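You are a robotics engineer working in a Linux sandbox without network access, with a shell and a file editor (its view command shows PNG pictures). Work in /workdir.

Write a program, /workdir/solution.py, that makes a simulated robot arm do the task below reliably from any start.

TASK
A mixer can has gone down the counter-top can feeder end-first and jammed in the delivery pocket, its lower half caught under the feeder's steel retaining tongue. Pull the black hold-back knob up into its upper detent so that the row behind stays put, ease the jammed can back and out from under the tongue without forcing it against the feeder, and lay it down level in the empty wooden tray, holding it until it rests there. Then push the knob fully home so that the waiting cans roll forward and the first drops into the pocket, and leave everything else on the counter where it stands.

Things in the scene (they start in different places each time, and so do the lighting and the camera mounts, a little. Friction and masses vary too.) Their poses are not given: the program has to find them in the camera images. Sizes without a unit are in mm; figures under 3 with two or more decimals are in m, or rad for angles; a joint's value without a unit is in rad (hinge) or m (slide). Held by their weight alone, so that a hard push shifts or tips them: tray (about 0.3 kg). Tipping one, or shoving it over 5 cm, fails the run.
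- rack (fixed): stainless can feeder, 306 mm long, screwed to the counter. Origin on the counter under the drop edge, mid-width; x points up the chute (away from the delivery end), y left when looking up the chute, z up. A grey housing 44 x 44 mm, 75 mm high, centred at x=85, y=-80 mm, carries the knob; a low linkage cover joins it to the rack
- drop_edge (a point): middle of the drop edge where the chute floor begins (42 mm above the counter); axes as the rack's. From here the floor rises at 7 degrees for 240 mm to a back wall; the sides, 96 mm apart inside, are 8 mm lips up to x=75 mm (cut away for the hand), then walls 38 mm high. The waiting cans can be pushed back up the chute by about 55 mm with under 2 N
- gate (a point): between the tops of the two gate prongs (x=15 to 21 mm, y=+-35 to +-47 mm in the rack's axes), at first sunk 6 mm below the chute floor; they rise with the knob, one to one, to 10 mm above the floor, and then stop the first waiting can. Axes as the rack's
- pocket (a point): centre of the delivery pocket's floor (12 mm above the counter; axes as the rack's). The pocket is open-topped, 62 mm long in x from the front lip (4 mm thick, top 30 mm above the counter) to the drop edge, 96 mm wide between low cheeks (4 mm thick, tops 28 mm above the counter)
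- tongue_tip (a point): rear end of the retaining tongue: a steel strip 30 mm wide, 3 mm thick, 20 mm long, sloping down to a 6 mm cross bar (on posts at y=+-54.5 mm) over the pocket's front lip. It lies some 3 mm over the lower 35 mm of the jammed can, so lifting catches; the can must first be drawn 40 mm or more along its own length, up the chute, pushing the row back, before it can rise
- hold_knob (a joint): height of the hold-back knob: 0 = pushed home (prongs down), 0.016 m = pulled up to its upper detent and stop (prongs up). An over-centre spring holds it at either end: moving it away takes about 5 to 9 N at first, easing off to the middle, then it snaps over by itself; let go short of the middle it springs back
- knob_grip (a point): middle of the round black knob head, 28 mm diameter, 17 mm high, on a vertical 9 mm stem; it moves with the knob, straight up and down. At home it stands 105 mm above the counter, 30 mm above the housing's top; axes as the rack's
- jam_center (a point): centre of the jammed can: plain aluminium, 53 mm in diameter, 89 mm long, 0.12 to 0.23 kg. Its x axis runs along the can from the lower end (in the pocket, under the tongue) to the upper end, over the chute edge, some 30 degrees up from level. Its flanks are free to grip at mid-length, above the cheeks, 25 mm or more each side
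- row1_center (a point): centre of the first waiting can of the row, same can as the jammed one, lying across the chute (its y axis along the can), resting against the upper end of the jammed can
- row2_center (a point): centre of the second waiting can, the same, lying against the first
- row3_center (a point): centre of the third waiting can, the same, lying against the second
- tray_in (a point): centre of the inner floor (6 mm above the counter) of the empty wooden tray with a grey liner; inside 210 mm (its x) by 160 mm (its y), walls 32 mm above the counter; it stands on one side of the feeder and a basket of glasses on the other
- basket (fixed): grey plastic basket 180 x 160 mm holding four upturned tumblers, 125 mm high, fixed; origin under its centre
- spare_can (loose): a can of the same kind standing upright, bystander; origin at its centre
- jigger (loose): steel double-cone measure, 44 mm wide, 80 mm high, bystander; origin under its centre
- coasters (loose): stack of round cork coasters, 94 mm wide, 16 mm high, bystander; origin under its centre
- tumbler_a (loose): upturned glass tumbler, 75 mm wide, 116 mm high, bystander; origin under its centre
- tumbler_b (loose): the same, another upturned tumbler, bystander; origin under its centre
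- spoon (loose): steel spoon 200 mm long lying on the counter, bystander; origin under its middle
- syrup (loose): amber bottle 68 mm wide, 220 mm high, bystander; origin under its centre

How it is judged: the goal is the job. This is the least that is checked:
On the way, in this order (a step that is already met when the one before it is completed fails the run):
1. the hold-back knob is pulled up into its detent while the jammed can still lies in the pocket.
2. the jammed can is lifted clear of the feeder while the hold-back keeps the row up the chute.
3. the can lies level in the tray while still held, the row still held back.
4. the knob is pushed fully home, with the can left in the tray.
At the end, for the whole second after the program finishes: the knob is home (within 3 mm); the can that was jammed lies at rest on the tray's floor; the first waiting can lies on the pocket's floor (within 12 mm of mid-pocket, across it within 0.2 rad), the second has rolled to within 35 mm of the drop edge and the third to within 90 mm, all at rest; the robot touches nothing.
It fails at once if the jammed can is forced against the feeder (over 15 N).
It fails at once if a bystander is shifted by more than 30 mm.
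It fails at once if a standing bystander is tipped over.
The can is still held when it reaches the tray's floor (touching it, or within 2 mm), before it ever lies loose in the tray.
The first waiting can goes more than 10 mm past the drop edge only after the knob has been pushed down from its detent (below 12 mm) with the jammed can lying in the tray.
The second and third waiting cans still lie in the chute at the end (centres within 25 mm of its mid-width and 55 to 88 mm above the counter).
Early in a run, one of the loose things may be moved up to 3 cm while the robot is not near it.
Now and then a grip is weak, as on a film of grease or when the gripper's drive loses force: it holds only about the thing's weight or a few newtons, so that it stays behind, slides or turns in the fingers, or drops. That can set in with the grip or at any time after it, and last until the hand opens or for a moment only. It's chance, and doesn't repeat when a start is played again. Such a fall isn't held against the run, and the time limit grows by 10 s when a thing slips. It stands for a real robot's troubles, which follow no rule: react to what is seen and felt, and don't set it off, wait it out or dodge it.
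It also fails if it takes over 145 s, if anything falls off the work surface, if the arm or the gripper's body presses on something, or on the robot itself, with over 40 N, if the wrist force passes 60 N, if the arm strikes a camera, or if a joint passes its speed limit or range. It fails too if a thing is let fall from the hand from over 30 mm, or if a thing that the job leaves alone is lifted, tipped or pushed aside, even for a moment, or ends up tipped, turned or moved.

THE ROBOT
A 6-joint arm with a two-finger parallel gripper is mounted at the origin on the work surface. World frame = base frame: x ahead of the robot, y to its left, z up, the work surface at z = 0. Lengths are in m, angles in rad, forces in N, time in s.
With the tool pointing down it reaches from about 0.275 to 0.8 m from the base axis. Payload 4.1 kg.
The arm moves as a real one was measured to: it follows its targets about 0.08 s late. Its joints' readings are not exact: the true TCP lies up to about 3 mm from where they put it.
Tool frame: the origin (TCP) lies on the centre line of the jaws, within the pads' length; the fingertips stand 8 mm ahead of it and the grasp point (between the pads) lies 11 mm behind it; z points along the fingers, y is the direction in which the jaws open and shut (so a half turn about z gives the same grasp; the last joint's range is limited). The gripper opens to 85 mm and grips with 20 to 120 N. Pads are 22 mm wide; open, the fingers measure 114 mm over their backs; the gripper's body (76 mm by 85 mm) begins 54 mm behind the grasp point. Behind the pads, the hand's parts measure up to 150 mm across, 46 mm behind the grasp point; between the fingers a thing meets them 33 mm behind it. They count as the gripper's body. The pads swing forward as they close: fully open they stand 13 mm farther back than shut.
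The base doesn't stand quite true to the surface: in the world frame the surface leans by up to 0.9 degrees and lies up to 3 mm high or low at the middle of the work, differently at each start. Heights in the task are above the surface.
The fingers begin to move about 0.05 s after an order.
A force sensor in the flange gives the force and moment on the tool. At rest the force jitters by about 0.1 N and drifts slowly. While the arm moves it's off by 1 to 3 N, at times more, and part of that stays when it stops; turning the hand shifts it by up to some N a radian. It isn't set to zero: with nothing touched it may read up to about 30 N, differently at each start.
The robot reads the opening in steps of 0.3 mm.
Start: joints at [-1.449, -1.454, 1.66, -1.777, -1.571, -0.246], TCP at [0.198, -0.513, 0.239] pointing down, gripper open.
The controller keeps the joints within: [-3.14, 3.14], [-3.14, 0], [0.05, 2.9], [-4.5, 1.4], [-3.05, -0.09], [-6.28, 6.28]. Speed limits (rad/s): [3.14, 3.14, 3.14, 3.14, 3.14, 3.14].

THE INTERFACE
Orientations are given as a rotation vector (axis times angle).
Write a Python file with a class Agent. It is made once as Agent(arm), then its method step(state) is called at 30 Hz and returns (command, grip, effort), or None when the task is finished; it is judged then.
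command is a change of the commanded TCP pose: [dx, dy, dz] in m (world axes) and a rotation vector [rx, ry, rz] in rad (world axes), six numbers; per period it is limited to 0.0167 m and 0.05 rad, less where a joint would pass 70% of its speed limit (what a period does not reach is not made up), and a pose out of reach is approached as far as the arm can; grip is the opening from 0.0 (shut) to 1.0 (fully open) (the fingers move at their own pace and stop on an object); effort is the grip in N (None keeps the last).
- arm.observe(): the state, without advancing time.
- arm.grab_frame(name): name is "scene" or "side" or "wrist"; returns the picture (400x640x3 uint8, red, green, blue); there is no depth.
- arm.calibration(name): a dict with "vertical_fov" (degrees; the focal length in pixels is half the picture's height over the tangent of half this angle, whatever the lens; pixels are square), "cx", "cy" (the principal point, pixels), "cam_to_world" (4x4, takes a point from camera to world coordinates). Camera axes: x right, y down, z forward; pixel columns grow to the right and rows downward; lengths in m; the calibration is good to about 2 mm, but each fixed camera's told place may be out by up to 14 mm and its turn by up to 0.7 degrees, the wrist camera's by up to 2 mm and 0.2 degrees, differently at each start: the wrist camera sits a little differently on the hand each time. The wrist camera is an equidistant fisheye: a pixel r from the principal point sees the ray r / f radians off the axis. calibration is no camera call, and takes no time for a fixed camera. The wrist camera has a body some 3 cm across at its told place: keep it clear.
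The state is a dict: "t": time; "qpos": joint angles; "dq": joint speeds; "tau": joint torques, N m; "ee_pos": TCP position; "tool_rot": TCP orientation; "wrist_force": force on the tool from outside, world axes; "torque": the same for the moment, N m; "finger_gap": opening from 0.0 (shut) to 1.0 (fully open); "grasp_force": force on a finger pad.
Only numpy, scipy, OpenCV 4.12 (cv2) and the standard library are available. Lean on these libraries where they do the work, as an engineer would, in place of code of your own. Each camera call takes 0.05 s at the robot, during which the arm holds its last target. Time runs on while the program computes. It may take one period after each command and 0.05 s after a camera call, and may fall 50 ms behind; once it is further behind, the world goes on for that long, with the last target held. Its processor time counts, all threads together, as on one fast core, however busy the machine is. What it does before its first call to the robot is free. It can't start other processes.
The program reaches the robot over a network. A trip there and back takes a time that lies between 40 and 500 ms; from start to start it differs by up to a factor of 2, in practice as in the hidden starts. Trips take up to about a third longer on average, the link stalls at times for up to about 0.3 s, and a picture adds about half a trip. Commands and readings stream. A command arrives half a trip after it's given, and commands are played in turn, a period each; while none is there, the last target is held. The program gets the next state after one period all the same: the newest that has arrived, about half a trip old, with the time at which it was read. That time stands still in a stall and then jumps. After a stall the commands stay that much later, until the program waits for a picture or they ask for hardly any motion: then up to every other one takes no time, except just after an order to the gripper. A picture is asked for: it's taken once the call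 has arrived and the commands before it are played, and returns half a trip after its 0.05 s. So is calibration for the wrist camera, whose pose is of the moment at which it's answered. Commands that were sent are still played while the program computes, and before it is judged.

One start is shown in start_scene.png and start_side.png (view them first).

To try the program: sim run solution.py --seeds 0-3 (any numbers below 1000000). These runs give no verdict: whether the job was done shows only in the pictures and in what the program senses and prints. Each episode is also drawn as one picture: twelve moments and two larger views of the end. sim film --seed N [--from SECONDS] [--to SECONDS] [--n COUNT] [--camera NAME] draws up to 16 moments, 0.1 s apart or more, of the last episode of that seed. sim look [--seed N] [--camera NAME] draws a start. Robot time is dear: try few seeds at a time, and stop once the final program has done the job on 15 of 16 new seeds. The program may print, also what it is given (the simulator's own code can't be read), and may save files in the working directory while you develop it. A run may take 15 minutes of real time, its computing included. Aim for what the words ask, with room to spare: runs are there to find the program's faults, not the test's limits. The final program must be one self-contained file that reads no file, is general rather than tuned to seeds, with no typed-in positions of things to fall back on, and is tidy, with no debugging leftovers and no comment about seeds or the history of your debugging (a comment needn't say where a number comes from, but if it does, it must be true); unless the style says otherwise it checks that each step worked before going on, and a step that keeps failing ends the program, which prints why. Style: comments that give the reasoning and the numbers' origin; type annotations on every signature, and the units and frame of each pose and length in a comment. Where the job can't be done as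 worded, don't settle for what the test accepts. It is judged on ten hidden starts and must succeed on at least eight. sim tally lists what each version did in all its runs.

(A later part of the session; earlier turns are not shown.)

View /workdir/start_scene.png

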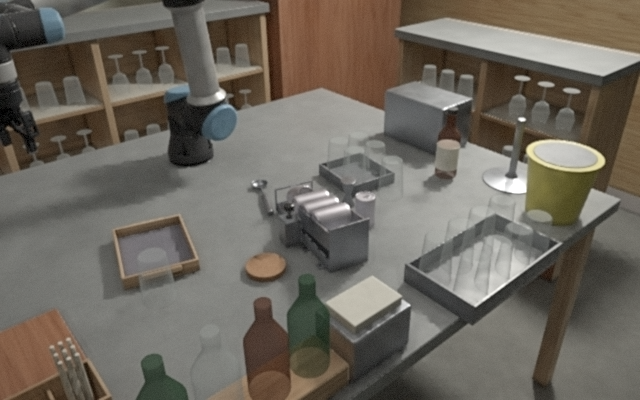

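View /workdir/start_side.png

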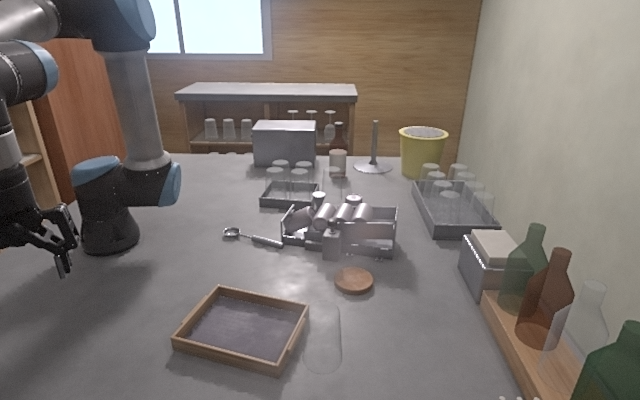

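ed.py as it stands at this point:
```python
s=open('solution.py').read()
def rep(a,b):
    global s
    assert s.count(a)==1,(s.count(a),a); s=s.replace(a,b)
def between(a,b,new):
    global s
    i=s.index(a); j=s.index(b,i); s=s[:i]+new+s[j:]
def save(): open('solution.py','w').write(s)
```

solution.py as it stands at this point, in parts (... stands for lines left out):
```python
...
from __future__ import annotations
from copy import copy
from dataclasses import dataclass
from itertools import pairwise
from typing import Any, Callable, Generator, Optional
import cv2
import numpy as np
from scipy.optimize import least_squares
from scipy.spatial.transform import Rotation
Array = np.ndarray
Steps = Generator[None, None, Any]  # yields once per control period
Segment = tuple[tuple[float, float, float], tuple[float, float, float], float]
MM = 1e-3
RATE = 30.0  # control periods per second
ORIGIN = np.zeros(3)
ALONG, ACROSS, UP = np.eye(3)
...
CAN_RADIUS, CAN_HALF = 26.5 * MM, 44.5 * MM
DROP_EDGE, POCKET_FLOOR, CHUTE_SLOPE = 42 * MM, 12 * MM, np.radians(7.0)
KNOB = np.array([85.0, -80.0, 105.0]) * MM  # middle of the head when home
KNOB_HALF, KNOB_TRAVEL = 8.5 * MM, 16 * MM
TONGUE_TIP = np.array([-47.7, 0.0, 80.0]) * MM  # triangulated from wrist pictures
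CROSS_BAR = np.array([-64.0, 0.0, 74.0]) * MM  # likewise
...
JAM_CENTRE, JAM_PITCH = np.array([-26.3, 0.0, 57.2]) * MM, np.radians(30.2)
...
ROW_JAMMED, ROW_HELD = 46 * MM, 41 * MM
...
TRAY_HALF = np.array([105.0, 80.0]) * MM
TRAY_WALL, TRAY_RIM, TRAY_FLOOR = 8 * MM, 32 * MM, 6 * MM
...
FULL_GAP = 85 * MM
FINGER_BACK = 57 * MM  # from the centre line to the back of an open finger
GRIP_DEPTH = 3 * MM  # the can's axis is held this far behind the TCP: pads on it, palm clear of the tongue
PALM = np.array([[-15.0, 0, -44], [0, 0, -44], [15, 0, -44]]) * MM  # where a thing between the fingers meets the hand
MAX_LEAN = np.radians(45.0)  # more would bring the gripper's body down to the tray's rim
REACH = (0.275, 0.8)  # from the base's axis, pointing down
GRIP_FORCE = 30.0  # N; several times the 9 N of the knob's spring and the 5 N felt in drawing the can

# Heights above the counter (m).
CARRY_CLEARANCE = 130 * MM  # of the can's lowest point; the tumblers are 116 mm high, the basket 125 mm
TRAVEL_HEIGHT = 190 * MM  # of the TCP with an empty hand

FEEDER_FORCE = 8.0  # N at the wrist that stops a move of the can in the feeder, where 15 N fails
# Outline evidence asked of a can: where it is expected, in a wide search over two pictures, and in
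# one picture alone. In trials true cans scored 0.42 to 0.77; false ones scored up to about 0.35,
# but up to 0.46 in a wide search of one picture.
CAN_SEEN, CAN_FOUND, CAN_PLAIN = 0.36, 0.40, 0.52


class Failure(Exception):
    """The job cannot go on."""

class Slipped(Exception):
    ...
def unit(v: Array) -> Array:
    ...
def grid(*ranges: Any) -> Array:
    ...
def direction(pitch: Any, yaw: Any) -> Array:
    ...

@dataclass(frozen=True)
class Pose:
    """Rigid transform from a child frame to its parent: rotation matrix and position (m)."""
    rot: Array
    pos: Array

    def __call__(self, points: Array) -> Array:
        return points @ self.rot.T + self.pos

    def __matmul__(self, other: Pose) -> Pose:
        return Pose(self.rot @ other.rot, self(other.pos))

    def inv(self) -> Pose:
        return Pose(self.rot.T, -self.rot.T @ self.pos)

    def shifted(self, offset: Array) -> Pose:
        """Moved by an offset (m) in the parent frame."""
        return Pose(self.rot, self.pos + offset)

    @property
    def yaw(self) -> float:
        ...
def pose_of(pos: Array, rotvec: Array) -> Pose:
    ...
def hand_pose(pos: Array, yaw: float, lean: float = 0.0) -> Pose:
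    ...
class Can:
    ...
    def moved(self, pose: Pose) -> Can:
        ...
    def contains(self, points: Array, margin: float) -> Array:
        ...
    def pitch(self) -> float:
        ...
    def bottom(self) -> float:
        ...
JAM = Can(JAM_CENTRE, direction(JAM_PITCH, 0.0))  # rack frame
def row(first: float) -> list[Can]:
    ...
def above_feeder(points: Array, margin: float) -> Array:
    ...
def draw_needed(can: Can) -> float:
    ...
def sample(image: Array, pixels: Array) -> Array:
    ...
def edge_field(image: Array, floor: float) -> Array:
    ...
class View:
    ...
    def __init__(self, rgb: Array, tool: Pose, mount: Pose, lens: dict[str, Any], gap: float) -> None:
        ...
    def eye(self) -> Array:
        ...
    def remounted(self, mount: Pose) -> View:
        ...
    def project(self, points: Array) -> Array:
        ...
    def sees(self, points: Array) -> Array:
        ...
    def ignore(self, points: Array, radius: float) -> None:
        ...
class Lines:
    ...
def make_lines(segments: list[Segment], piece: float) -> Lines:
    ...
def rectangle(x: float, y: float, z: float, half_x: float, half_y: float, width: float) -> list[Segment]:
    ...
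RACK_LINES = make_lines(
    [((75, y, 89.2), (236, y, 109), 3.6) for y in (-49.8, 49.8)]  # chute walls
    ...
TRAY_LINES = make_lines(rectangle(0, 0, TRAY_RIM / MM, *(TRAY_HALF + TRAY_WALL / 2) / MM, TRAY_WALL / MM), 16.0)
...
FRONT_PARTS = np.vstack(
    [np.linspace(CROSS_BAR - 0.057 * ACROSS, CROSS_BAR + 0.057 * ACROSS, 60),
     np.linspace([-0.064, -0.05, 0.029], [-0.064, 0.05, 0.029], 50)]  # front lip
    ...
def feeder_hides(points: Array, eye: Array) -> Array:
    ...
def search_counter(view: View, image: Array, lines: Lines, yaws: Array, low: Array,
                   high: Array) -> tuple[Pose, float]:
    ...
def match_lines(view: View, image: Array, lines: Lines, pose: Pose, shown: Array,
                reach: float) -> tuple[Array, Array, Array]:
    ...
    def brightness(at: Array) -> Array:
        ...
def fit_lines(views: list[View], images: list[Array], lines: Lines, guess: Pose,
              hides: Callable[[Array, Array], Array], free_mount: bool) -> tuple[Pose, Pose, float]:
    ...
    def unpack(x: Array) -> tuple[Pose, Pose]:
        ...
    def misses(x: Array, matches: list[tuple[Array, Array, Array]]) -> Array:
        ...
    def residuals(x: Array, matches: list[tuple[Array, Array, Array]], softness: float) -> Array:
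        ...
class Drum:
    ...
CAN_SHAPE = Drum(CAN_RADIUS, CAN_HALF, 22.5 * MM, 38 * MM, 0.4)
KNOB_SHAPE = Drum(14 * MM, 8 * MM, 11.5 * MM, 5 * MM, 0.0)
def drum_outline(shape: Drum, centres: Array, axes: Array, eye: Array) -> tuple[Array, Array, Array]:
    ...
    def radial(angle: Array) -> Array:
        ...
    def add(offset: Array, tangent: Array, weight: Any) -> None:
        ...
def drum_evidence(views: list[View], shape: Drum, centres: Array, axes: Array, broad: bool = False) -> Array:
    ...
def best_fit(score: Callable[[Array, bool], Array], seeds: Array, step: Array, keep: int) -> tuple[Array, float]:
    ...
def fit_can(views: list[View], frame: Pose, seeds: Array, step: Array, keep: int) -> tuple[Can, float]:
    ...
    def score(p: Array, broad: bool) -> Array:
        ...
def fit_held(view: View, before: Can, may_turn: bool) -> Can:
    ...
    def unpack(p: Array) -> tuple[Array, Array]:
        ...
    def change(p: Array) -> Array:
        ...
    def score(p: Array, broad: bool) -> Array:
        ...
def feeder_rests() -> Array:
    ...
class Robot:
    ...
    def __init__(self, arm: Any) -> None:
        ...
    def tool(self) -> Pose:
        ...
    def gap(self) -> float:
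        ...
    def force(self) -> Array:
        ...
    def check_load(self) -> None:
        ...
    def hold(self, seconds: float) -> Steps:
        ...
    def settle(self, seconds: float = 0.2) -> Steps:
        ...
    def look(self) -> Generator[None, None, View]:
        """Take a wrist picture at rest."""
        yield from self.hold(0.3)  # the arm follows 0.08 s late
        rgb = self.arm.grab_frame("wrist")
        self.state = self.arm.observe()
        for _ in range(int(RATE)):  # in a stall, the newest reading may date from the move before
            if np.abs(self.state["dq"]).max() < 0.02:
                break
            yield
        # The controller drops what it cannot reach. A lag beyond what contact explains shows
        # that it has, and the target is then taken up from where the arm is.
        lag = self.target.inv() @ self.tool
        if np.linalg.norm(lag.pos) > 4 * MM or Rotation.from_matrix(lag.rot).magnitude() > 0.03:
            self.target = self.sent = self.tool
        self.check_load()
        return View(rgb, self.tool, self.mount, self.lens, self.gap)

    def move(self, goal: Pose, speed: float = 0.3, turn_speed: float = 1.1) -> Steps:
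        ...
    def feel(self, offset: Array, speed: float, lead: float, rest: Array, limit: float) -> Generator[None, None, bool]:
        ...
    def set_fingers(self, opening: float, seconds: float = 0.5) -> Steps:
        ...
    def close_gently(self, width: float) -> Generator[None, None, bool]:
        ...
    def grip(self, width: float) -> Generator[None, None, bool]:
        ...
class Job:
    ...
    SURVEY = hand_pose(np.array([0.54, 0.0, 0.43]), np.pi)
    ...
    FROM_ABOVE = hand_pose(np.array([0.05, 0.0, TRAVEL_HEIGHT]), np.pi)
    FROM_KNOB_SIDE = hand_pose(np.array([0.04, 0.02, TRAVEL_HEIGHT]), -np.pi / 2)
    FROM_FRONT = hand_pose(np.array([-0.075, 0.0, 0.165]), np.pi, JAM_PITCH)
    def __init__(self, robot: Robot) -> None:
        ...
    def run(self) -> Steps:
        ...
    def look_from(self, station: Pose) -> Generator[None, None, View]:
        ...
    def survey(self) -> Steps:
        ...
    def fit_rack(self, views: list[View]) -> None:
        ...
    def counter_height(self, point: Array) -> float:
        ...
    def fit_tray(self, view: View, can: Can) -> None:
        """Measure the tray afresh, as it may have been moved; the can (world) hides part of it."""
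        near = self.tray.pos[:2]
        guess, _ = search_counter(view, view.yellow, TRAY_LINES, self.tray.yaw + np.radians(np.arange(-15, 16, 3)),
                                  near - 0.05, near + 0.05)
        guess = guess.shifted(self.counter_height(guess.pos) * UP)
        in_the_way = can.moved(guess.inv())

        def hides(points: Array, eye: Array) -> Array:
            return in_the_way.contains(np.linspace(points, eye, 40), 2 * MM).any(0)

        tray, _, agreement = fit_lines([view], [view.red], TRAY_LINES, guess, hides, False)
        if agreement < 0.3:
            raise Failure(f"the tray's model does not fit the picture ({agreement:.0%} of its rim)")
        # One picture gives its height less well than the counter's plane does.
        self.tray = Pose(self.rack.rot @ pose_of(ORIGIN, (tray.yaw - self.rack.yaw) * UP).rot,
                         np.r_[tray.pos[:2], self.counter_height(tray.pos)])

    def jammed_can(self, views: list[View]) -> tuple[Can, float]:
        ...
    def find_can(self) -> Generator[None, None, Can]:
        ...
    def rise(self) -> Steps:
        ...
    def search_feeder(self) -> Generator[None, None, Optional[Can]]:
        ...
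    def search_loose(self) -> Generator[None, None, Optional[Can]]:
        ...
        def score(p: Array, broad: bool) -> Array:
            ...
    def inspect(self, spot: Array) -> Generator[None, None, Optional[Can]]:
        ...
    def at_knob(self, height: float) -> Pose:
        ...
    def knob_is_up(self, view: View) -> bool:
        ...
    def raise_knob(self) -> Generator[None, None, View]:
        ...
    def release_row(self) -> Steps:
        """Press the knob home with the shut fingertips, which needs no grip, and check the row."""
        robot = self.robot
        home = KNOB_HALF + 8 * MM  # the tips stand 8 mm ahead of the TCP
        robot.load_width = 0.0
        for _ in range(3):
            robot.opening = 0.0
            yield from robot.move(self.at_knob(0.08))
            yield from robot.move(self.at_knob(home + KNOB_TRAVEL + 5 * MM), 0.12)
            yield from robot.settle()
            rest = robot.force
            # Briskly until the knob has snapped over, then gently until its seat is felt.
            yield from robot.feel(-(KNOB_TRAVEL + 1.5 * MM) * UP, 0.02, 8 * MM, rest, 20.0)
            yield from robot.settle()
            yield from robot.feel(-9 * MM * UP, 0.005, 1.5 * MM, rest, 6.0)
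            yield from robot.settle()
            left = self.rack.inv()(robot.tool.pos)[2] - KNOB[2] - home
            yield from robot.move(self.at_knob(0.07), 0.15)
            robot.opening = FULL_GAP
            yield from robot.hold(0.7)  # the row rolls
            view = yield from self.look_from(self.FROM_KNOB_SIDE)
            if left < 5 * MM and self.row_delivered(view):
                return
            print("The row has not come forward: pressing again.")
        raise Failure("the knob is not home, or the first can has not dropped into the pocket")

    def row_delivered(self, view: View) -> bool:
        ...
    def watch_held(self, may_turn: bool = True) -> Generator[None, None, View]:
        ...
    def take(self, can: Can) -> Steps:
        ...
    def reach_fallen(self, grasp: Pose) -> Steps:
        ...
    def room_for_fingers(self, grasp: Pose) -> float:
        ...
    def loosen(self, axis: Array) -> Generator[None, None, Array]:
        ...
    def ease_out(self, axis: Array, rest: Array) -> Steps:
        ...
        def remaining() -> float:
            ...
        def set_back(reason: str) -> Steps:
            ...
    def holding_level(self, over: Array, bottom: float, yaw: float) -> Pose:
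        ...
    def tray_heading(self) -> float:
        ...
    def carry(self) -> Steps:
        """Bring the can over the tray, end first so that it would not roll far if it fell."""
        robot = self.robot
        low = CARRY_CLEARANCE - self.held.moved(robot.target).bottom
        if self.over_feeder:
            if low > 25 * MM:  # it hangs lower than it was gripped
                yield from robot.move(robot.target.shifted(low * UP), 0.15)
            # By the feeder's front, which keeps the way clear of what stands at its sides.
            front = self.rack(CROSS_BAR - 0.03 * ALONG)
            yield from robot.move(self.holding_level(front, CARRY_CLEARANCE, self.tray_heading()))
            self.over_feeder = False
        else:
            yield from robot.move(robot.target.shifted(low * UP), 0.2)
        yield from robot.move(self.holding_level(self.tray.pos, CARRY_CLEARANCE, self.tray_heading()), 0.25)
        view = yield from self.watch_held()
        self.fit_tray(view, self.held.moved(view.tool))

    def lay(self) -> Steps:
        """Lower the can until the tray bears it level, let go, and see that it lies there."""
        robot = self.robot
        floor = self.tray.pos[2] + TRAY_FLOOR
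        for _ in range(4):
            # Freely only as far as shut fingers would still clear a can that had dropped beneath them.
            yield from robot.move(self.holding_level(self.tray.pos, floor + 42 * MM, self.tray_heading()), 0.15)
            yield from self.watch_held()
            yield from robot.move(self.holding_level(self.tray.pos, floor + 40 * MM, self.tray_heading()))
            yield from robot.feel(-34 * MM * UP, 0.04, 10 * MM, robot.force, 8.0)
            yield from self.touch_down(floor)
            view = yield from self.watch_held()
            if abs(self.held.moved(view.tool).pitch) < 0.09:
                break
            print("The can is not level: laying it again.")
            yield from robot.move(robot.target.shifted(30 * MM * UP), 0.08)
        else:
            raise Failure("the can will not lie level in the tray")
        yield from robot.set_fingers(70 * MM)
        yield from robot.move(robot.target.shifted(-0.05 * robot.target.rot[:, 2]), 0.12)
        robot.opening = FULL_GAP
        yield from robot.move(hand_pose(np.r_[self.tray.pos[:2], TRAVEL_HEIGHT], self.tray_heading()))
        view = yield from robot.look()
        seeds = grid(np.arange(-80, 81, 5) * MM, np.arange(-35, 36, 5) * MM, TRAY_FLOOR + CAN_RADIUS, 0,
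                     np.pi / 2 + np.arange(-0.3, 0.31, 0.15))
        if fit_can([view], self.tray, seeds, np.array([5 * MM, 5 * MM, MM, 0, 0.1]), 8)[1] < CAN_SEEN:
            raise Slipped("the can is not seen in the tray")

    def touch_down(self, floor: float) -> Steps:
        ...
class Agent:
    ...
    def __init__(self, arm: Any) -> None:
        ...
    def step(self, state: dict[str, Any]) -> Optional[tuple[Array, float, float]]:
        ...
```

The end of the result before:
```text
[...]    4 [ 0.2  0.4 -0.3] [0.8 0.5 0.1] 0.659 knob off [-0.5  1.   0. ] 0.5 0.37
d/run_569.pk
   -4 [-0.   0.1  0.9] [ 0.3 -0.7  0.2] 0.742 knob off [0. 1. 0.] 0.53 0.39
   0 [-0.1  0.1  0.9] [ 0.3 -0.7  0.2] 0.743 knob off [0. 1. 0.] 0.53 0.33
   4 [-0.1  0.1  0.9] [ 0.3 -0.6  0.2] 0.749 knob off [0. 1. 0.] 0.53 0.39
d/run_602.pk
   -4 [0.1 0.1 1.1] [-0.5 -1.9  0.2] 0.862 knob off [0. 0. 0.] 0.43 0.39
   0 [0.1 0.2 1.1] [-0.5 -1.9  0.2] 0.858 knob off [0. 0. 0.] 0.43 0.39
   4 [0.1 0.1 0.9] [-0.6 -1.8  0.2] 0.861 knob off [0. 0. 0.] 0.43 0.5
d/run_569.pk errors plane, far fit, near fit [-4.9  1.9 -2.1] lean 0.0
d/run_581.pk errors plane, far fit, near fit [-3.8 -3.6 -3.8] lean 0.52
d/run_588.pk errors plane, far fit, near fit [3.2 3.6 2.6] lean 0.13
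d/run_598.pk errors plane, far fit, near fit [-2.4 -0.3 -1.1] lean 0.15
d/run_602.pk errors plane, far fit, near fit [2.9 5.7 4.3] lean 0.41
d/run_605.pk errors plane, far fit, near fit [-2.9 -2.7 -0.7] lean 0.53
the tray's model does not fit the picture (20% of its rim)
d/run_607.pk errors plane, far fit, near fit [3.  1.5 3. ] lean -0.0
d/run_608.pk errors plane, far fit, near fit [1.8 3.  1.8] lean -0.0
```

```bash
cd /workdir; python3 - <<'E'
from ed import *
rep("            yield from robot.feel(-34 * MM * UP, 0.04, 10 * MM, robot.force, 8.0)\n","""            # Then to 10 mm short of the floor, whose height proved good to about 5 mm.
            yield from robot.feel(-30 * MM * UP, 0.04, 10 * MM, robot.force, 8.0)
""")
rep("np.linalg.norm(lag.pos) > 4 * MM or Rotation.from_matrix(lag.rot).magnitude() > 0.03","np.linalg.norm(lag.pos) > 1.2 * MM or Rotation.from_matrix(lag.rot).magnitude() > 0.015")
between("        low = CARRY_CLEARANCE -","        view = yield from self.watch_held()\n        self.fit_tray",'''        # From where it fell, the way may lead over the raised knob, which stands 130 mm high.
        bottom = self.rack.pos[2] + CARRY_CLEARANCE + (0.0 if self.over_feeder else 20 * MM)
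        short = bottom - self.held.moved(robot.target).bottom
        if short > 25 * MM:
            yield from robot.move(robot.target.shifted(short * UP), 0.2)
        if self.over_feeder:  # by the feeder's front, which keeps the way clear of what stands at its sides
            front = self.rack(CROSS_BAR - 0.03 * ALONG)
            yield from robot.move(self.holding_level(front, bottom, self.tray_heading()), 0.25, 1.0)
            self.over_feeder = False
        yield from robot.move(self.holding_level(self.tray.pos, bottom, self.tray_heading()), 0.25, 1.0)
''')
rep('''            raise Failure(f"the tray's model does not fit the picture ({agreement:.0%} of its rim)")
''','''            print(f"Only {agreement:.0%} of the tray's rim is found: keeping its place as last measured.")
            tray = self.tray
''')
save()
E
sed -n '/^class Robot/,$p' solution.py; awk 'length>120' solution.py | wc -l; python3 -m pyflakes solution.py
```

```text
class Robot:
    """The arm's target (world), its fingers, and moves that take one yield per period."""

    def __init__(self, arm: Any) -> None:
        self.arm = arm
        self.lens = arm.calibration("wrist")
        self.state = arm.observe()
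        self.target = self.sent = self.tool  # world: where to go, and what the controller has been told
        camera = np.array(self.lens["cam_to_world"])
        self.told_mount = self.tool.inv() @ Pose(camera[:3, :3], camera[:3, 3])  # camera in the tool frame
        self.mount = self.told_mount
        self.opening = FULL_GAP  # ordered gap (m)
        self.load_width = 0.0  # of the thing being carried (m), 0 if none

    @property
    def tool(self) -> Pose:
        """The last reported tool pose (world)."""
        return pose_of(self.state["ee_pos"], self.state["tool_rot"])

    @property
    def gap(self) -> float:
        """The last reported distance between the pads (m)."""
        return self.state["finger_gap"] * FULL_GAP

    @property
    def force(self) -> Array:
        """The last reported wrist force (N, world); only its changes mean anything."""
        return np.array(self.state["wrist_force"])

    def check_load(self) -> None:
        """Raise Slipped if the fingers have closed past the thing they carry."""
        if self.opening == 0 and self.gap < self.load_width - 6 * MM:
            raise Slipped("the can left the fingers")

    def hold(self, seconds: float) -> Steps:
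        """Keep the target."""
        for _ in range(round(seconds * RATE)):
            yield

    def settle(self, seconds: float = 0.2) -> Steps:
        """Hold, then wait until the readings have caught up with all that was ordered."""
        yield from self.hold(seconds)
        self.arm.calibration("wrist")  # answered only once the commands before it are played
        self.state = self.arm.observe()

    def look(self) -> Generator[None, None, View]:
        """Take a wrist picture at rest."""
        yield from self.hold(0.3)  # the arm follows 0.08 s late
        rgb = self.arm.grab_frame("wrist")
        self.state = self.arm.observe()
        for _ in range(int(RATE)):  # in a stall, the newest reading may date from the move before
            if np.abs(self.state["dq"]).max() < 0.02:
                break
            yield
        # The controller drops what it cannot reach. A lag beyond what contact explains shows
        # that it has, and the target is then taken up from where the arm is.
        lag = self.target.inv() @ self.tool
        if np.linalg.norm(lag.pos) > 1.2 * MM or Rotation.from_matrix(lag.rot).magnitude() > 0.015:
            self.target = self.sent = self.tool
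        self.check_load()
        return View(rgb, self.tool, self.mount, self.lens, self.gap)

    def move(self, goal: Pose, speed: float = 0.3, turn_speed: float = 1.1) -> Steps:
        """Go straight to a tool pose (world), unguarded, at up to speed (m/s) and turn_speed (rad/s)."""
        start = self.target
        turn = goal.yaw - start.yaw
        tilt = Rotation.from_matrix(start.rot.T @ pose_of(ORIGIN, -turn * UP).rot @ goal.rot).as_rotvec()
        distance = np.linalg.norm(goal.pos - start.pos)
        angle = np.hypot(turn, np.linalg.norm(tilt))
        # The cubic peaks at 1.5 times its mean speed. 1.1 rad/s and 1 m/s^2 keep within what the
        # controller passes in a period, so that the target is never lost track of.
        seconds = max(1.5 * distance / speed, 1.5 * angle / turn_speed, np.sqrt(6 * distance / 1.0))
        for time in np.linspace(0, 1, int(seconds * RATE) + 3)[1:]:
            self.check_load()
            share = time**2 * (3 - 2 * time)
            rot = pose_of(ORIGIN, share * turn * UP).rot @ start.rot @ pose_of(ORIGIN, share * tilt).rot
            self.target = Pose(rot, start.pos + share * (goal.pos - start.pos))
            yield

    def feel(self, offset: Array, speed: float, lead: float, rest: Array, limit: float) -> Generator[None, None, bool]:
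        """Move by offset (m, world) at up to speed (m/s); True if stopped by force.

        It stops when the force differs from rest by limit (N), and the target keeps within
        lead (m) of the reported position. Arm and hand yield about 1 mm per 15 N.
        """
        start, way, length = self.target, unit(offset), np.linalg.norm(offset)
        done, waited = 0.0, 0
        while done < length:
            self.check_load()
            if np.linalg.norm(self.force - rest) > limit or waited > 3 * RATE:
                return True
            allowed = min(length, done + speed / RATE, (self.tool.pos - start.pos) @ way + lead)
            waited = 0 if allowed > done + 0.01 * MM else waited + 1
            done = max(done, allowed)
            self.target = start.shifted(done * way)
            yield
        return False

    def set_fingers(self, opening: float, seconds: float = 0.5) -> Steps:
        """Order a gap (m) and wait, at least these seconds, until the fingers stand still."""
        self.opening = opening
        yield from self.settle(seconds)
        for _ in range(10):
            before = self.gap
            yield from self.hold(0.1)
            if abs(self.gap - before) < 0.5 * MM:
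                break

    def close_gently(self, width: float) -> Generator[None, None, bool]:
        """Bring the pads onto a thing of this width (m), centring the hand on it by feel; False if it cannot.

        At their own pace the pads would strike it with some 15 N, so the last of the way is
        ordered slowly, and only a little ahead of the reported gap.
        """
        rest, jaws = self.force, self.target.rot[:, 1]
        self.opening, shifts = width + 9 * MM, 0
        for _ in range(int(4 * RATE)):
            if abs((self.force - rest) @ jaws) > 4.0:  # one pad has come first on something fixed
                if shifts == 5:
                    return False
                shifts += 1
                self.opening = self.gap
                yield from self.move(self.target.shifted(1.2 * MM * np.sign((self.force - rest) @ jaws) * jaws))
                yield from self.settle(0.1)
            elif self.opening < width - 3 * MM:
                break
            self.opening = min(self.opening, max(self.opening - 0.02 / RATE, self.gap - 4 * MM))
            yield
        yield from self.set_fingers(0.0, 0.3)
        return True

    def grip(self, width: float) -> Generator[None, None, bool]:
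        """Grip a thing of this width (m), afresh if the pads press too lightly; True if it is gripped."""
        self.load_width = 0.0
        for _ in range(3):
            if not (yield from self.close_gently(width)) or abs(self.gap - width) > 5 * MM:
                return False
            if self.state["grasp_force"] > 0.6 * GRIP_FORCE:
                return True
            print(f"Weak grip ({self.state['grasp_force']:.0f} N): gripping again.")
            yield from self.set_fingers(width + 12 * MM)
        return False


# ---------------------------------------------------------------------------- the job

class Job:
    """The task from survey to last check."""

    # Tool pose (world) from which the wrist camera takes in all the counter that the arm can reach ahead.
    SURVEY = hand_pose(np.array([0.54, 0.0, 0.43]), np.pi)
    # Tool poses (rack frame). The first two are a quarter turn apart, which tells an error of the
    # camera's mount from one of the feeder's place. The third is 0.1 m short of the grasp and
    # leans with it; it sees the knob from the side.
    FROM_ABOVE = hand_pose(np.array([0.05, 0.0, TRAVEL_HEIGHT]), np.pi)
    FROM_KNOB_SIDE = hand_pose(np.array([0.04, 0.02, TRAVEL_HEIGHT]), -np.pi / 2)
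    FROM_FRONT = hand_pose(np.array([-0.075, 0.0, 0.165]), np.pi, JAM_PITCH)

    def __init__(self, robot: Robot) -> None:
        self.robot = robot
        self.rack = self.tray = pose_of(ORIGIN, ORIGIN)  # world; set by the survey
        self.rack_views: list[View] = []  # the first is the survey
        self.held = Can(-GRIP_DEPTH * UP, ALONG)  # tool frame
        self.over_feeder = True  # where a lost can is looked for first

    def run(self) -> Steps:
        yield from self.survey()
        view = yield from self.raise_knob()
        views = [above.remounted(view.mount) for above in self.rack_views[1:]] + [view]
        jammed, evidence = self.jammed_can(views)
        can = jammed.moved(self.rack) if evidence > CAN_SEEN else None
        for _ in range(6):
            try:
                can = can or (yield from self.find_can())
                yield from self.take(can)
                yield from self.carry()
                yield from self.lay()
                break
            except Slipped as reason:
                print(f"{self.robot.state['t']:.0f} s: {reason}.")
                can = None
        else:
            raise Failure("the can slipped six times")
        yield from self.release_row()
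        print("Done: the can lies in the tray, the knob is home and the first can is in the pocket.")

    # ---- locating

    def look_from(self, station: Pose) -> Generator[None, None, View]:
        """A picture from a tool pose (rack frame), with the feeder's front parts masked."""
        yield from self.robot.move(self.rack @ station)
        view = yield from self.robot.look()
        view.ignore(self.rack(FRONT_PARTS), 3 * MM)
        return view

    def survey(self) -> Steps:
        """Find the feeder and the tray anywhere in reach, then measure the feeder from close by."""
        yield from self.robot.move(self.SURVEY, 0.35)
        view = yield from self.robot.look()
        self.rack, rack_score = search_counter(view, view.grey, RACK_LINES, np.radians(np.arange(-60, 61, 2.5)),
                                               np.array([0.35, -0.3]), np.array([0.75, 0.3]))
        self.tray, tray_score = search_counter(view, view.yellow, TRAY_LINES, np.radians(np.arange(-90, 90, 4)),
                                               np.array([0.25, -0.55]), np.array([0.75, 0.55]))
        if min(rack_score, tray_score) < 0.25:
            raise Failure(f"feeder or tray not found (scores {rack_score:.2f} and {tray_score:.2f})")
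        self.rack_views = [view]
        for station in (self.FROM_ABOVE, self.FROM_KNOB_SIDE):
            self.rack_views.append((yield from self.look_from(station)))
        self.fit_rack(self.rack_views)

    def fit_rack(self, views: list[View]) -> None:
        """Refine the feeder's pose together with the camera's mount."""
        views = [view.remounted(self.robot.told_mount) for view in views]
        # Few edges run across the chute, and in dull light one may be taken for its neighbour,
        # so the fit is started from three places along it.
        fits = [fit_lines(views, [view.grey for view in views], RACK_LINES,
                          self.rack @ pose_of(shift * ALONG, ORIGIN), feeder_hides, True)
                for shift in (-4 * MM, 0.0, 4 * MM)]
        self.rack, self.robot.mount, agreement = max(fits, key=lambda fit: fit[2])
        if agreement < 0.35:
            raise Failure(f"the feeder's model does not fit the pictures ({agreement:.0%} of its edges)")

    def counter_height(self, point: Array) -> float:
        """z (m, world) of the counter under a point (m, world), by the plane the feeder stands on."""
        return float(self.rack(self.rack.inv()(point) * [1, 1, 0])[2])

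    def fit_tray(self, view: View, can: Can) -> None:
        """Measure the tray afresh, as it may have been moved; the can (world) hides part of it."""
        near = self.tray.pos[:2]
        guess, _ = search_counter(view, view.yellow, TRAY_LINES, self.tray.yaw + np.radians(np.arange(-15, 16, 3)),
                                  near - 0.05, near + 0.05)
        guess = guess.shifted(self.counter_height(guess.pos) * UP)
        in_the_way = can.moved(guess.inv())

        def hides(points: Array, eye: Array) -> Array:
            return in_the_way.contains(np.linspace(points, eye, 40), 2 * MM).any(0)

        tray, _, agreement = fit_lines([view], [view.red], TRAY_LINES, guess, hides, False)
        if agreement < 0.3:
            print(f"Only {agreement:.0%} of the tray's rim is found: keeping its place as last measured.")
            tray = self.tray
        # One picture gives its height less well than the counter's plane does.
        self.tray = Pose(self.rack.rot @ pose_of(ORIGIN, (tray.yaw - self.rack.yaw) * UP).rot,
                         np.r_[tray.pos[:2], self.counter_height(tray.pos)])

    def jammed_can(self, views: list[View]) -> tuple[Can, float]:
        """The can (rack frame) and its evidence if it lies in the jam, which fixes its height and slope."""
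        seeds = grid(JAM_CENTRE[0], np.arange(-10, 11, 2) * MM, JAM_CENTRE[2], JAM_PITCH, [-0.08, 0, 0.08])
        return fit_can(views, self.rack, seeds, np.array([0, 2 * MM, 0, 0, 0.05]), 4)

    def find_can(self) -> Generator[None, None, Can]:
        """Find the can (world) after a slip, beginning with the likelier place."""
        robot = self.robot
        yield from robot.set_fingers(FULL_GAP)
        yield from robot.move(robot.target.shifted(-0.05 * robot.target.rot[:, 2]), 0.15)
        searches = [self.search_feeder, self.search_loose]
        for search in (searches if self.over_feeder else searches[::-1]) * 2:
            can = yield from search()
            if can is not None:
                return can
        raise Failure("the can that slipped cannot be found")

    def rise(self) -> Steps:
        """Go straight up to the height at which the empty hand clears everything."""
        here = self.robot.target
        yield from self.robot.move(here.shifted(max(0.0, TRAVEL_HEIGHT - here.pos[2]) * UP))

    def search_feeder(self) -> Generator[None, None, Optional[Can]]:
        """The can (world) if it lies lengthwise in or on the feeder."""
        if np.linalg.norm(self.robot.target.pos - self.rack(self.FROM_FRONT.pos)) > 0.1:
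            yield from self.rise()
        views = [(yield from self.look_from(self.FROM_FRONT))]
        jammed, jam_evidence = self.jammed_can(views)
        if jam_evidence > CAN_PLAIN:
            return jammed.moved(self.rack)
        views.append((yield from self.look_from(self.FROM_ABOVE)))
        seeds = np.array([(x, y, z, pitch, yaw) for x, z, pitch in feeder_rests()
                          for y, yaw in grid(np.arange(-24, 25, 4) * MM, [-0.18, 0, 0.18])])
        can, evidence = fit_can(views, self.rack, seeds, np.array([4 * MM, 3 * MM, 4 * MM, 0.07, 0.1]), 40)
        jammed, jam_evidence = self.jammed_can(views)
        if jam_evidence > evidence - 0.04:  # the free fit always gains a little from its extra freedoms
            can = jammed
        return can.moved(self.rack) if evidence > CAN_FOUND else None

    def search_loose(self) -> Generator[None, None, Optional[Can]]:
        """The can (world) if it lies on the counter or in the tray."""
        robot = self.robot
< truncated lines 288-367 >
...th = 0.0
        for _ in range(3):
            robot.opening = 0.0
            yield from robot.move(self.at_knob(0.08))
            yield from robot.move(self.at_knob(home + KNOB_TRAVEL + 5 * MM), 0.12)
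            yield from robot.settle()
            rest = robot.force
            # Briskly until the knob has snapped over, then gently until its seat is felt.
            yield from robot.feel(-(KNOB_TRAVEL + 1.5 * MM) * UP, 0.02, 8 * MM, rest, 20.0)
            yield from robot.settle()
            yield from robot.feel(-9 * MM * UP, 0.005, 1.5 * MM, rest, 6.0)
            yield from robot.settle()
            left = self.rack.inv()(robot.tool.pos)[2] - KNOB[2] - home
            yield from robot.move(self.at_knob(0.07), 0.15)
            robot.opening = FULL_GAP
            yield from robot.hold(0.7)  # the row rolls
            view = yield from self.look_from(self.FROM_KNOB_SIDE)
            if left < 5 * MM and self.row_delivered(view):
                return
            print("The row has not come forward: pressing again.")
        raise Failure("the knob is not home, or the first can has not dropped into the pocket")

    def row_delivered(self, view: View) -> bool:
        """Whether a can lies across the pocket and the last one has left its place up the chute."""
        seeds = grid(np.arange(-37, -24, 2) * MM, 0, POCKET_FLOOR + CAN_RADIUS, 0, np.pi / 2)
        step = np.array([2 * MM, 2 * MM, 0, 0, 0.03])
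        _, in_pocket = fit_can([view], self.rack, seeds, step, 2)
        _, left_behind = fit_can([view], self.rack, np.r_[row(ROW_HELD)[2].centre, 0, np.pi / 2][None], step, 1)
        return in_pocket > max(CAN_SEEN, left_behind + 0.2)

    # ---- the can

    def watch_held(self, may_turn: bool = True) -> Generator[None, None, View]:
        """Take a picture and update the can's pose in the hand; it cannot turn under the tongue."""
        view = yield from self.robot.look()
        if not may_turn:
            view.ignore(self.rack(FRONT_PARTS), 3 * MM)
        self.held = fit_held(view, self.held, may_turn)
        return view

    def take(self, can: Can) -> Steps:
        """Grip the can (world) at mid-length, square to its axis, and lift it clear."""
        robot = self.robot
        in_rack = can.moved(self.rack.inv())
        self.over_feeder = bool(above_feeder(in_rack.centre, 0.0))
        # The camera goes on the end that is nearer the robot, which in the feeder is the lower one.
        can = Can(can.centre, can.axis * np.sign(can.axis[:2] @ can.centre[:2]))
        lean = np.clip(can.pitch, -MAX_LEAN, MAX_LEAN)
        grasp = hand_pose(can.centre, np.arctan2(-can.axis[1], -can.axis[0]), lean)
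        ahead = grasp.rot[:, 2]
        grasp = grasp.shifted(GRIP_DEPTH * ahead)
        self.held = Can(-GRIP_DEPTH * UP, -grasp.rot.T @ can.axis)

        robot.opening = FULL_GAP
        if self.over_feeder and abs(in_rack.centre[1]) < 8 * MM and abs(can.pitch - JAM_PITCH) < 0.1:
            yield from robot.move(grasp.shifted(-0.05 * ahead))  # much as it was jammed: the way in is free
            yield from robot.move(grasp, 0.08)
        else:
            yield from self.reach_fallen(grasp)
        yield from robot.settle()
        rest = robot.force
        if not (yield from robot.grip(2 * CAN_RADIUS)):
            raise Slipped("the can was not gripped")
        robot.load_width = robot.gap
        if self.over_feeder:
            yield from self.ease_out(can.axis, rest)
        else:
            yield from robot.move(robot.target.shifted(0.04 * UP), 0.08)
        yield from self.watch_held()

    def reach_fallen(self, grasp: Pose) -> Steps:
        """Feel the way to a grasp (world) of a fallen can, first rolling it off a tray wall if need be."""
        robot = self.robot
        ahead, sideways = grasp.rot[:, 2], grasp.rot[:, 1]
        if self.over_feeder:
            shift = 0.0
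            yield from robot.move(grasp.shifted(-0.09 * ahead))
        else:
            shift = self.room_for_fingers(grasp)
            yield from robot.move(grasp.shifted((TRAVEL_HEIGHT - grasp.pos[2]) * UP - 0.04 * ahead))
        yield from robot.move(grasp.shifted(-0.018 * ahead), 0.1)
        yield from robot.settle()
        rest = robot.force
        way = [(grasp.pos + shift * sideways, 2 * MM)]  # points (m, world), each with its lead (m)
        if shift:  # open, the tips stand 5 mm behind the TCP: they pass over the rim, yet meet the can's flank
            over_rim = np.r_[grasp.pos[:2], self.tray.pos[2] + TRAY_RIM]
            way = [(over_rim, 2 * MM), (over_rim + shift * sideways, 8 * MM)] + way
        for point, lead in way:
            if (yield from robot.feel(point - robot.target.pos, 0.025, lead, rest, 8.0)):
                yield from robot.move(robot.target.shifted(-0.01 * ahead))
                raise Slipped("the fingers met something on the way to the can")

    def room_for_fingers(self, grasp: Pose) -> float:
        """Least shift (m) of a grasp (world) along its jaws at which the fingers close clear of the tray's walls."""
        sweep = grid([-0.013, 0.013], np.linspace(-FINGER_BACK, FINGER_BACK, 25), 0)
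        if above_feeder(self.rack.inv()(grasp(sweep)), 5 * MM).any():
            raise Failure("the can lies against the feeder, where the fingers cannot get round it")
        for shift in sorted(np.arange(-48, 49, 3) * MM, key=abs):
            beyond = (np.abs(self.tray.inv()(grasp(sweep + shift * ACROSS))[:, :2]) - TRAY_HALF).max(1)
            if np.all(beyond < -3 * MM) or np.all(beyond > 2 * TRAY_WALL + 3 * MM):  # wall and handle
                return shift
        raise Failure("the can lies against the tray, where the fingers cannot get round it")

    def loosen(self, axis: Array) -> Generator[None, None, Array]:
        """Free the gripped can from what it bears on in the feeder; takes and returns its axis (world)."""
        robot = self.robot
        pitch = np.arcsin(axis[2])
        if pitch < np.radians(58):
            # The pads swing forward as they close and press the can some 5 N onto the drop edge.
            # Rising takes that off, and with it the friction, and stays short of the tongue.
            change = pose_of(0.8 * MM * axis + 1.4 * MM * unit(UP - axis[2] * axis), ORIGIN)
        else:
            # A can that fell back in upright wedges between tongue and drop edge at 78 degrees.
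            # Leaning it to 55 about the middle of that gap gives it 6 mm; its foot dips 3 mm meanwhile.
            pivot = self.rack((TONGUE_TIP + DROP_EDGE * UP) / 2)
            turn = pose_of(pivot + 4 * MM * UP, (pitch - np.radians(55)) * self.rack.rot[:, 1])
            change = turn @ pose_of(-pivot, ORIGIN)
        yield from robot.move(change @ robot.target, 0.008, 0.3)
        yield from robot.settle(0.1)
        return change.rot @ axis

    def ease_out(self, axis: Array, rest: Array) -> Steps:
        """Draw the gripped can along its axis (world) from under the tongue, then lift it off the row.

        rest is the wrist force (N) with the hand empty.
        """
        robot = self.robot
        axis = yield from self.loosen(axis)
        start, gripped = robot.target, self.held

        def remaining() -> float:
            can = self.held.moved(self.rack.inv() @ robot.target)
            return draw_needed(Can(can.centre, -can.axis))

        def set_back(reason: str) -> Steps:
            # Let go where it stood, rather than have the row shoot it back under the tongue.
            advance = (robot.target(self.held.centre) - start(gripped.centre)) @ axis
            if advance > 4 * MM:
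                yield from robot.feel(-(advance - 3 * MM) * axis, 0.025, 8 * MM, rest, FEEDER_FORCE + 2)
            raise Slipped(reason)

        # A weak grip feels just like a good one, as the row resists with only a few N. So the can
        # is looked at, first while the pads would still be on it had it stayed behind.
        way = axis
        for stage in range(6):
            if remaining() < 2 * MM:
                break
            length, lead = (remaining(), 7 * MM) if stage else (min(remaining(), 15 * MM), 5 * MM)
            blocked = yield from robot.feel(length * way, 0.018, lead, rest, FEEDER_FORCE)
            yield from self.watch_held(may_turn=False)
            if np.linalg.norm(self.held.centre - gripped.centre) > 7 * MM:
                yield from set_back("the can slid in the fingers")
            push = robot.force - rest
            aside = push - (push @ way) * way
            if np.linalg.norm(push) > FEEDER_FORCE and np.linalg.norm(aside) < 2.0:
                yield from set_back("the can is blocked in the feeder")
            if blocked and np.linalg.norm(aside) >= 2.0:  # it rubs: give way, and steer off that side
                yield from robot.move(robot.target.shifted(1.2 * MM * unit(aside)), 0.008)
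                yield from robot.settle(0.1)
                way = unit(way + 0.05 * unit(aside))
        else:
            yield from set_back("the can does not come out from under the tongue")

        # Slowly enough that the row follows the can's underside down to the prongs and does not jump them.
        drawn = robot.target
        for height, speed, lead in ((12 * MM, 0.02, 7 * MM), (40 * MM, 0.035, 20 * MM)):
            if (yield from robot.feel(height * UP, speed, lead, rest, FEEDER_FORCE)):
                yield from robot.move(drawn.shifted(0.3 * (robot.tool.pos - drawn.pos)), 0.03)
                raise Slipped("the can caught on the way up")
        yield from robot.move(robot.target.shifted(25 * MM * UP), 0.1)

    def holding_level(self, over: Array, bottom: float, yaw: float) -> Pose:
        """Tool pose (world) heading yaw (rad) that holds the can as level as the hand may lean.

        The can's centre is over the point over, its lowest point at z = bottom (m, world).
        """
        tool = hand_pose(ORIGIN, yaw, np.clip(-self.held.pitch, -MAX_LEAN, MAX_LEAN))
        can = self.held.moved(tool)
        return tool.shifted(np.r_[over[:2] - can.centre[:2], bottom - can.bottom])

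    def tray_heading(self) -> float:
        """Tool yaw (rad, world) that puts the can across the tray, leaving its length for the fingers."""
        return (self.tray.yaw + np.pi / 2) % np.pi + np.pi

    def carry(self) -> Steps:
        """Bring the can over the tray, end first so that it would not roll far if it fell."""
        robot = self.robot
        # From where it fell, the way may lead over the raised knob, which stands 130 mm high.
        bottom = self.rack.pos[2] + CARRY_CLEARANCE + (0.0 if self.over_feeder else 20 * MM)
        short = bottom - self.held.moved(robot.target).bottom
        if short > 25 * MM:
            yield from robot.move(robot.target.shifted(short * UP), 0.2)
        if self.over_feeder:  # by the feeder's front, which keeps the way clear of what stands at its sides
            front = self.rack(CROSS_BAR - 0.03 * ALONG)
            yield from robot.move(self.holding_level(front, bottom, self.tray_heading()), 0.25, 1.0)
            self.over_feeder = False
        yield from robot.move(self.holding_level(self.tray.pos, bottom, self.tray_heading()), 0.25, 1.0)
        view = yield from self.watch_held()
        self.fit_tray(view, self.held.moved(view.tool))

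    def lay(self) -> Steps:
        """Lower the can until the tray bears it level, let go, and see that it lies there."""
        robot = self.robot
        floor = self.tray.pos[2] + TRAY_FLOOR
        for _ in range(4):
            # Freely only as far as shut fingers would still clear a can that had dropped beneath them.
            yield from robot.move(self.holding_level(self.tray.pos, floor + 42 * MM, self.tray_heading()), 0.15)
            yield from self.watch_held()
            yield from robot.move(self.holding_level(self.tray.pos, floor + 40 * MM, self.tray_heading()))
            # Then to 10 mm short of the floor, whose height proved good to about 5 mm.
            yield from robot.feel(-30 * MM * UP, 0.04, 10 * MM, robot.force, 8.0)
            yield from self.touch_down(floor)
            view = yield from self.watch_held()
            if abs(self.held.moved(view.tool).pitch) < 0.09:
                break
            print("The can is not level: laying it again.")
            yield from robot.move(robot.target.shifted(30 * MM * UP), 0.08)
        else:
            raise Failure("the can will not lie level in the tray")
        yield from robot.set_fingers(70 * MM)
        yield from robot.move(robot.target.shifted(-0.05 * robot.target.rot[:, 2]), 0.12)
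        robot.opening = FULL_GAP
        yield from robot.move(hand_pose(np.r_[self.tray.pos[:2], TRAVEL_HEIGHT], self.tray_heading()))
        view = yield from robot.look()
        seeds = grid(np.arange(-80, 81, 5) * MM, np.arange(-35, 36, 5) * MM, TRAY_FLOOR + CAN_RADIUS, 0,
                     np.pi / 2 + np.arange(-0.3, 0.31, 0.15))
        if fit_can([view], self.tray, seeds, np.array([5 * MM, 5 * MM, MM, 0, 0.1]), 8)[1] < CAN_SEEN:
            raise Slipped("the can is not seen in the tray")

    def touch_down(self, floor: float) -> Steps:
        """Lower the can until the floor, at about z = floor (m, world), is felt; then ease the pressure."""
        robot = self.robot
        yield from robot.settle()
        rest = robot.force
        # A can that the hand cannot hold level has to be pressed until it turns in the fingers.
        press = 4.0 if abs(self.held.moved(robot.target).pitch) < 0.05 else 12.0
        # A weak grip lets the can ride up the pads unfelt, so the way ends with the tips just off the floor.
        lowest = floor + 15 * MM
        for _ in range(5):
            stopped = yield from robot.feel((lowest - robot.target.pos[2]) * UP, 0.006, 1.5 * MM, rest, press)
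            yield from robot.settle()
            if not stopped or robot.force[2] - rest[2] > press:
                break
            rest = robot.force  # only the sensor's error in motion
        sag = max(0.0, robot.tool.pos[2] - robot.target.pos[2])
        yield from robot.move(robot.target.shifted(0.7 * sag * UP))


class Agent:
    """Plays the job one control period at a time."""

    def __init__(self, arm: Any) -> None:
        self.robot = Robot(arm)
        self.steps = Job(self.robot).run()

    def step(self, state: dict[str, Any]) -> Optional[tuple[Array, float, float]]:
        """The change of the target (m and rad, world), the opening (0..1) and the grip (N); None at the end."""
        robot = self.robot
        robot.state = state
        try:
            next(self.steps)
        except StopIteration:
            return None
        except Failure as reason:
            print(f"Stopped: {reason}.")
            return None
        before, robot.sent = robot.sent, robot.target
        turn = Rotation.from_matrix(robot.target.rot @ before.rot.T).as_rotvec()
        return np.r_[robot.target.pos - before.pos, turn], robot.opening / FULL_GAP, GRIP_FORCE
0
```

```bash
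cd /workdir; python3 - <<'E'
from ed import *
rep("        drawn = robot.target\n","")
rep("yield from robot.move(drawn.shifted(0.3 * (robot.tool.pos - drawn.pos)), 0.03)","yield from robot.move(Pose(robot.target.rot, robot.tool.pos - 3 * MM * UP))")
rep("so that the target is never lost track of.","which makes up nothing that it has cut off.")
rep("controller passes in a period, which","controller passes in a period; it")
rep('''True if stopped by force.

        It stops when the force differs from rest by limit (N), and the target keeps within
        lead (m) of the reported position. Arm and hand yield about 1 mm per 15 N.''','''True if something stopped it.

        It stops when the force differs from rest by limit (N), or after 3 s without headway. The target
        keeps within lead (m) of the reported position; arm and hand yield about 1 mm per 15 N.''')
rep('''    def run(self) -> Steps:
''','''    def run(self) -> Steps:
        """Knob up, can to the tray (found and taken again after each slip), knob home."""
''')
rep('''false ones scored up to about 0.35,
# but up to 0.46 in a wide search of one picture.''','''false ones mostly scored under 0.35,
# but up to 0.46 in one picture alone.''')
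rep("# A weak grip feels just like","# A slippery grip feels just like")
rep('''    def inv(self) -> Pose:
''','''    def inv(self) -> Pose:
        """The transform from the parent frame to the child."""
''')
rep('''    def __call__(self, points: Array) -> Array:
''','''    def __call__(self, points: Array) -> Array:
        """Points (m) of the child frame, in the parent frame."""
''')
rep("        floor = self.tray.pos[2] + TRAY_FLOOR\n","        floor = self.tray.pos[2] + TRAY_FLOOR  # z (m, world)\n")
rep("home = KNOB_HALF + 8 * MM  # the tips stand 8 mm ahead of the TCP","home = KNOB_HALF + 8 * MM  # TCP above the knob's middle (m) with the tips, 8 mm ahead of it, on its top")
rep("left = self.rack.inv()(robot.tool.pos)[2] - KNOB[2] - home\n","left = self.rack.inv()(robot.tool.pos)[2] - KNOB[2] - home  # of the knob's travel (m)\n")
rep('''        """Find the feeder and the tray anywhere in reach, then measure the feeder from close by."""
''','''        """Find the feeder and the tray, then measure the feeder from close by.

        The windows searched (m, world xy) span the counter in reach; the chute may point up to 60 degrees off x.
        """
''')
save()
E
awk 'length>120' solution.py; sim run solution.py --seeds 100-103
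```

```text
seed 100: ran (67.43 s, 2.88 s of it while the program computed)
  peaks (forces smoothed over 0.04 s; joint_speed as a share of its limit): {'wrist_N': 16.3, 'joint_speed': 0.55}
  printed:
    Done: the can lies in the tray, the knob is home and the first can is in the pocket.
seed 101: ran (77.65 s, 3.08 s of it while the program computed)
  peaks (forces smoothed over 0.04 s; joint_speed as a share of its limit): {'wrist_N': 19.11, 'joint_speed': 0.55}
  printed:
    Done: the can lies in the tray, the knob is home and the first can is in the pocket.
seed 102: ran (80.83 s, 2.82 s of it while the program computed)
  peaks (forces smoothed over 0.04 s; joint_speed as a share of its limit): {'wrist_N': 19.53, 'joint_speed': 0.55}
  printed:
    Done: the can lies in the tray, the knob is home and the first can is in the pocket.
seed 103: ran (72.23 s, 3.18 s of it while the program computed)
  peaks (forces smoothed over 0.04 s; joint_speed as a share of its limit): {'wrist_N': 20.02, 'joint_speed': 0.55}
  printed:
    Done: the can lies in the tray, the knob is home and the first can is in the pocket.
seed 100 drawn, picture: /workdir/pics/film_38_100.png
seed 101 drawn, picture: /workdir/pics/film_38_101.png
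seed 102 drawn, picture: /workdir/pics/film_38_102.png
seed 103 drawn, picture: /workdir/pics/film_38_103.png
4 run
```

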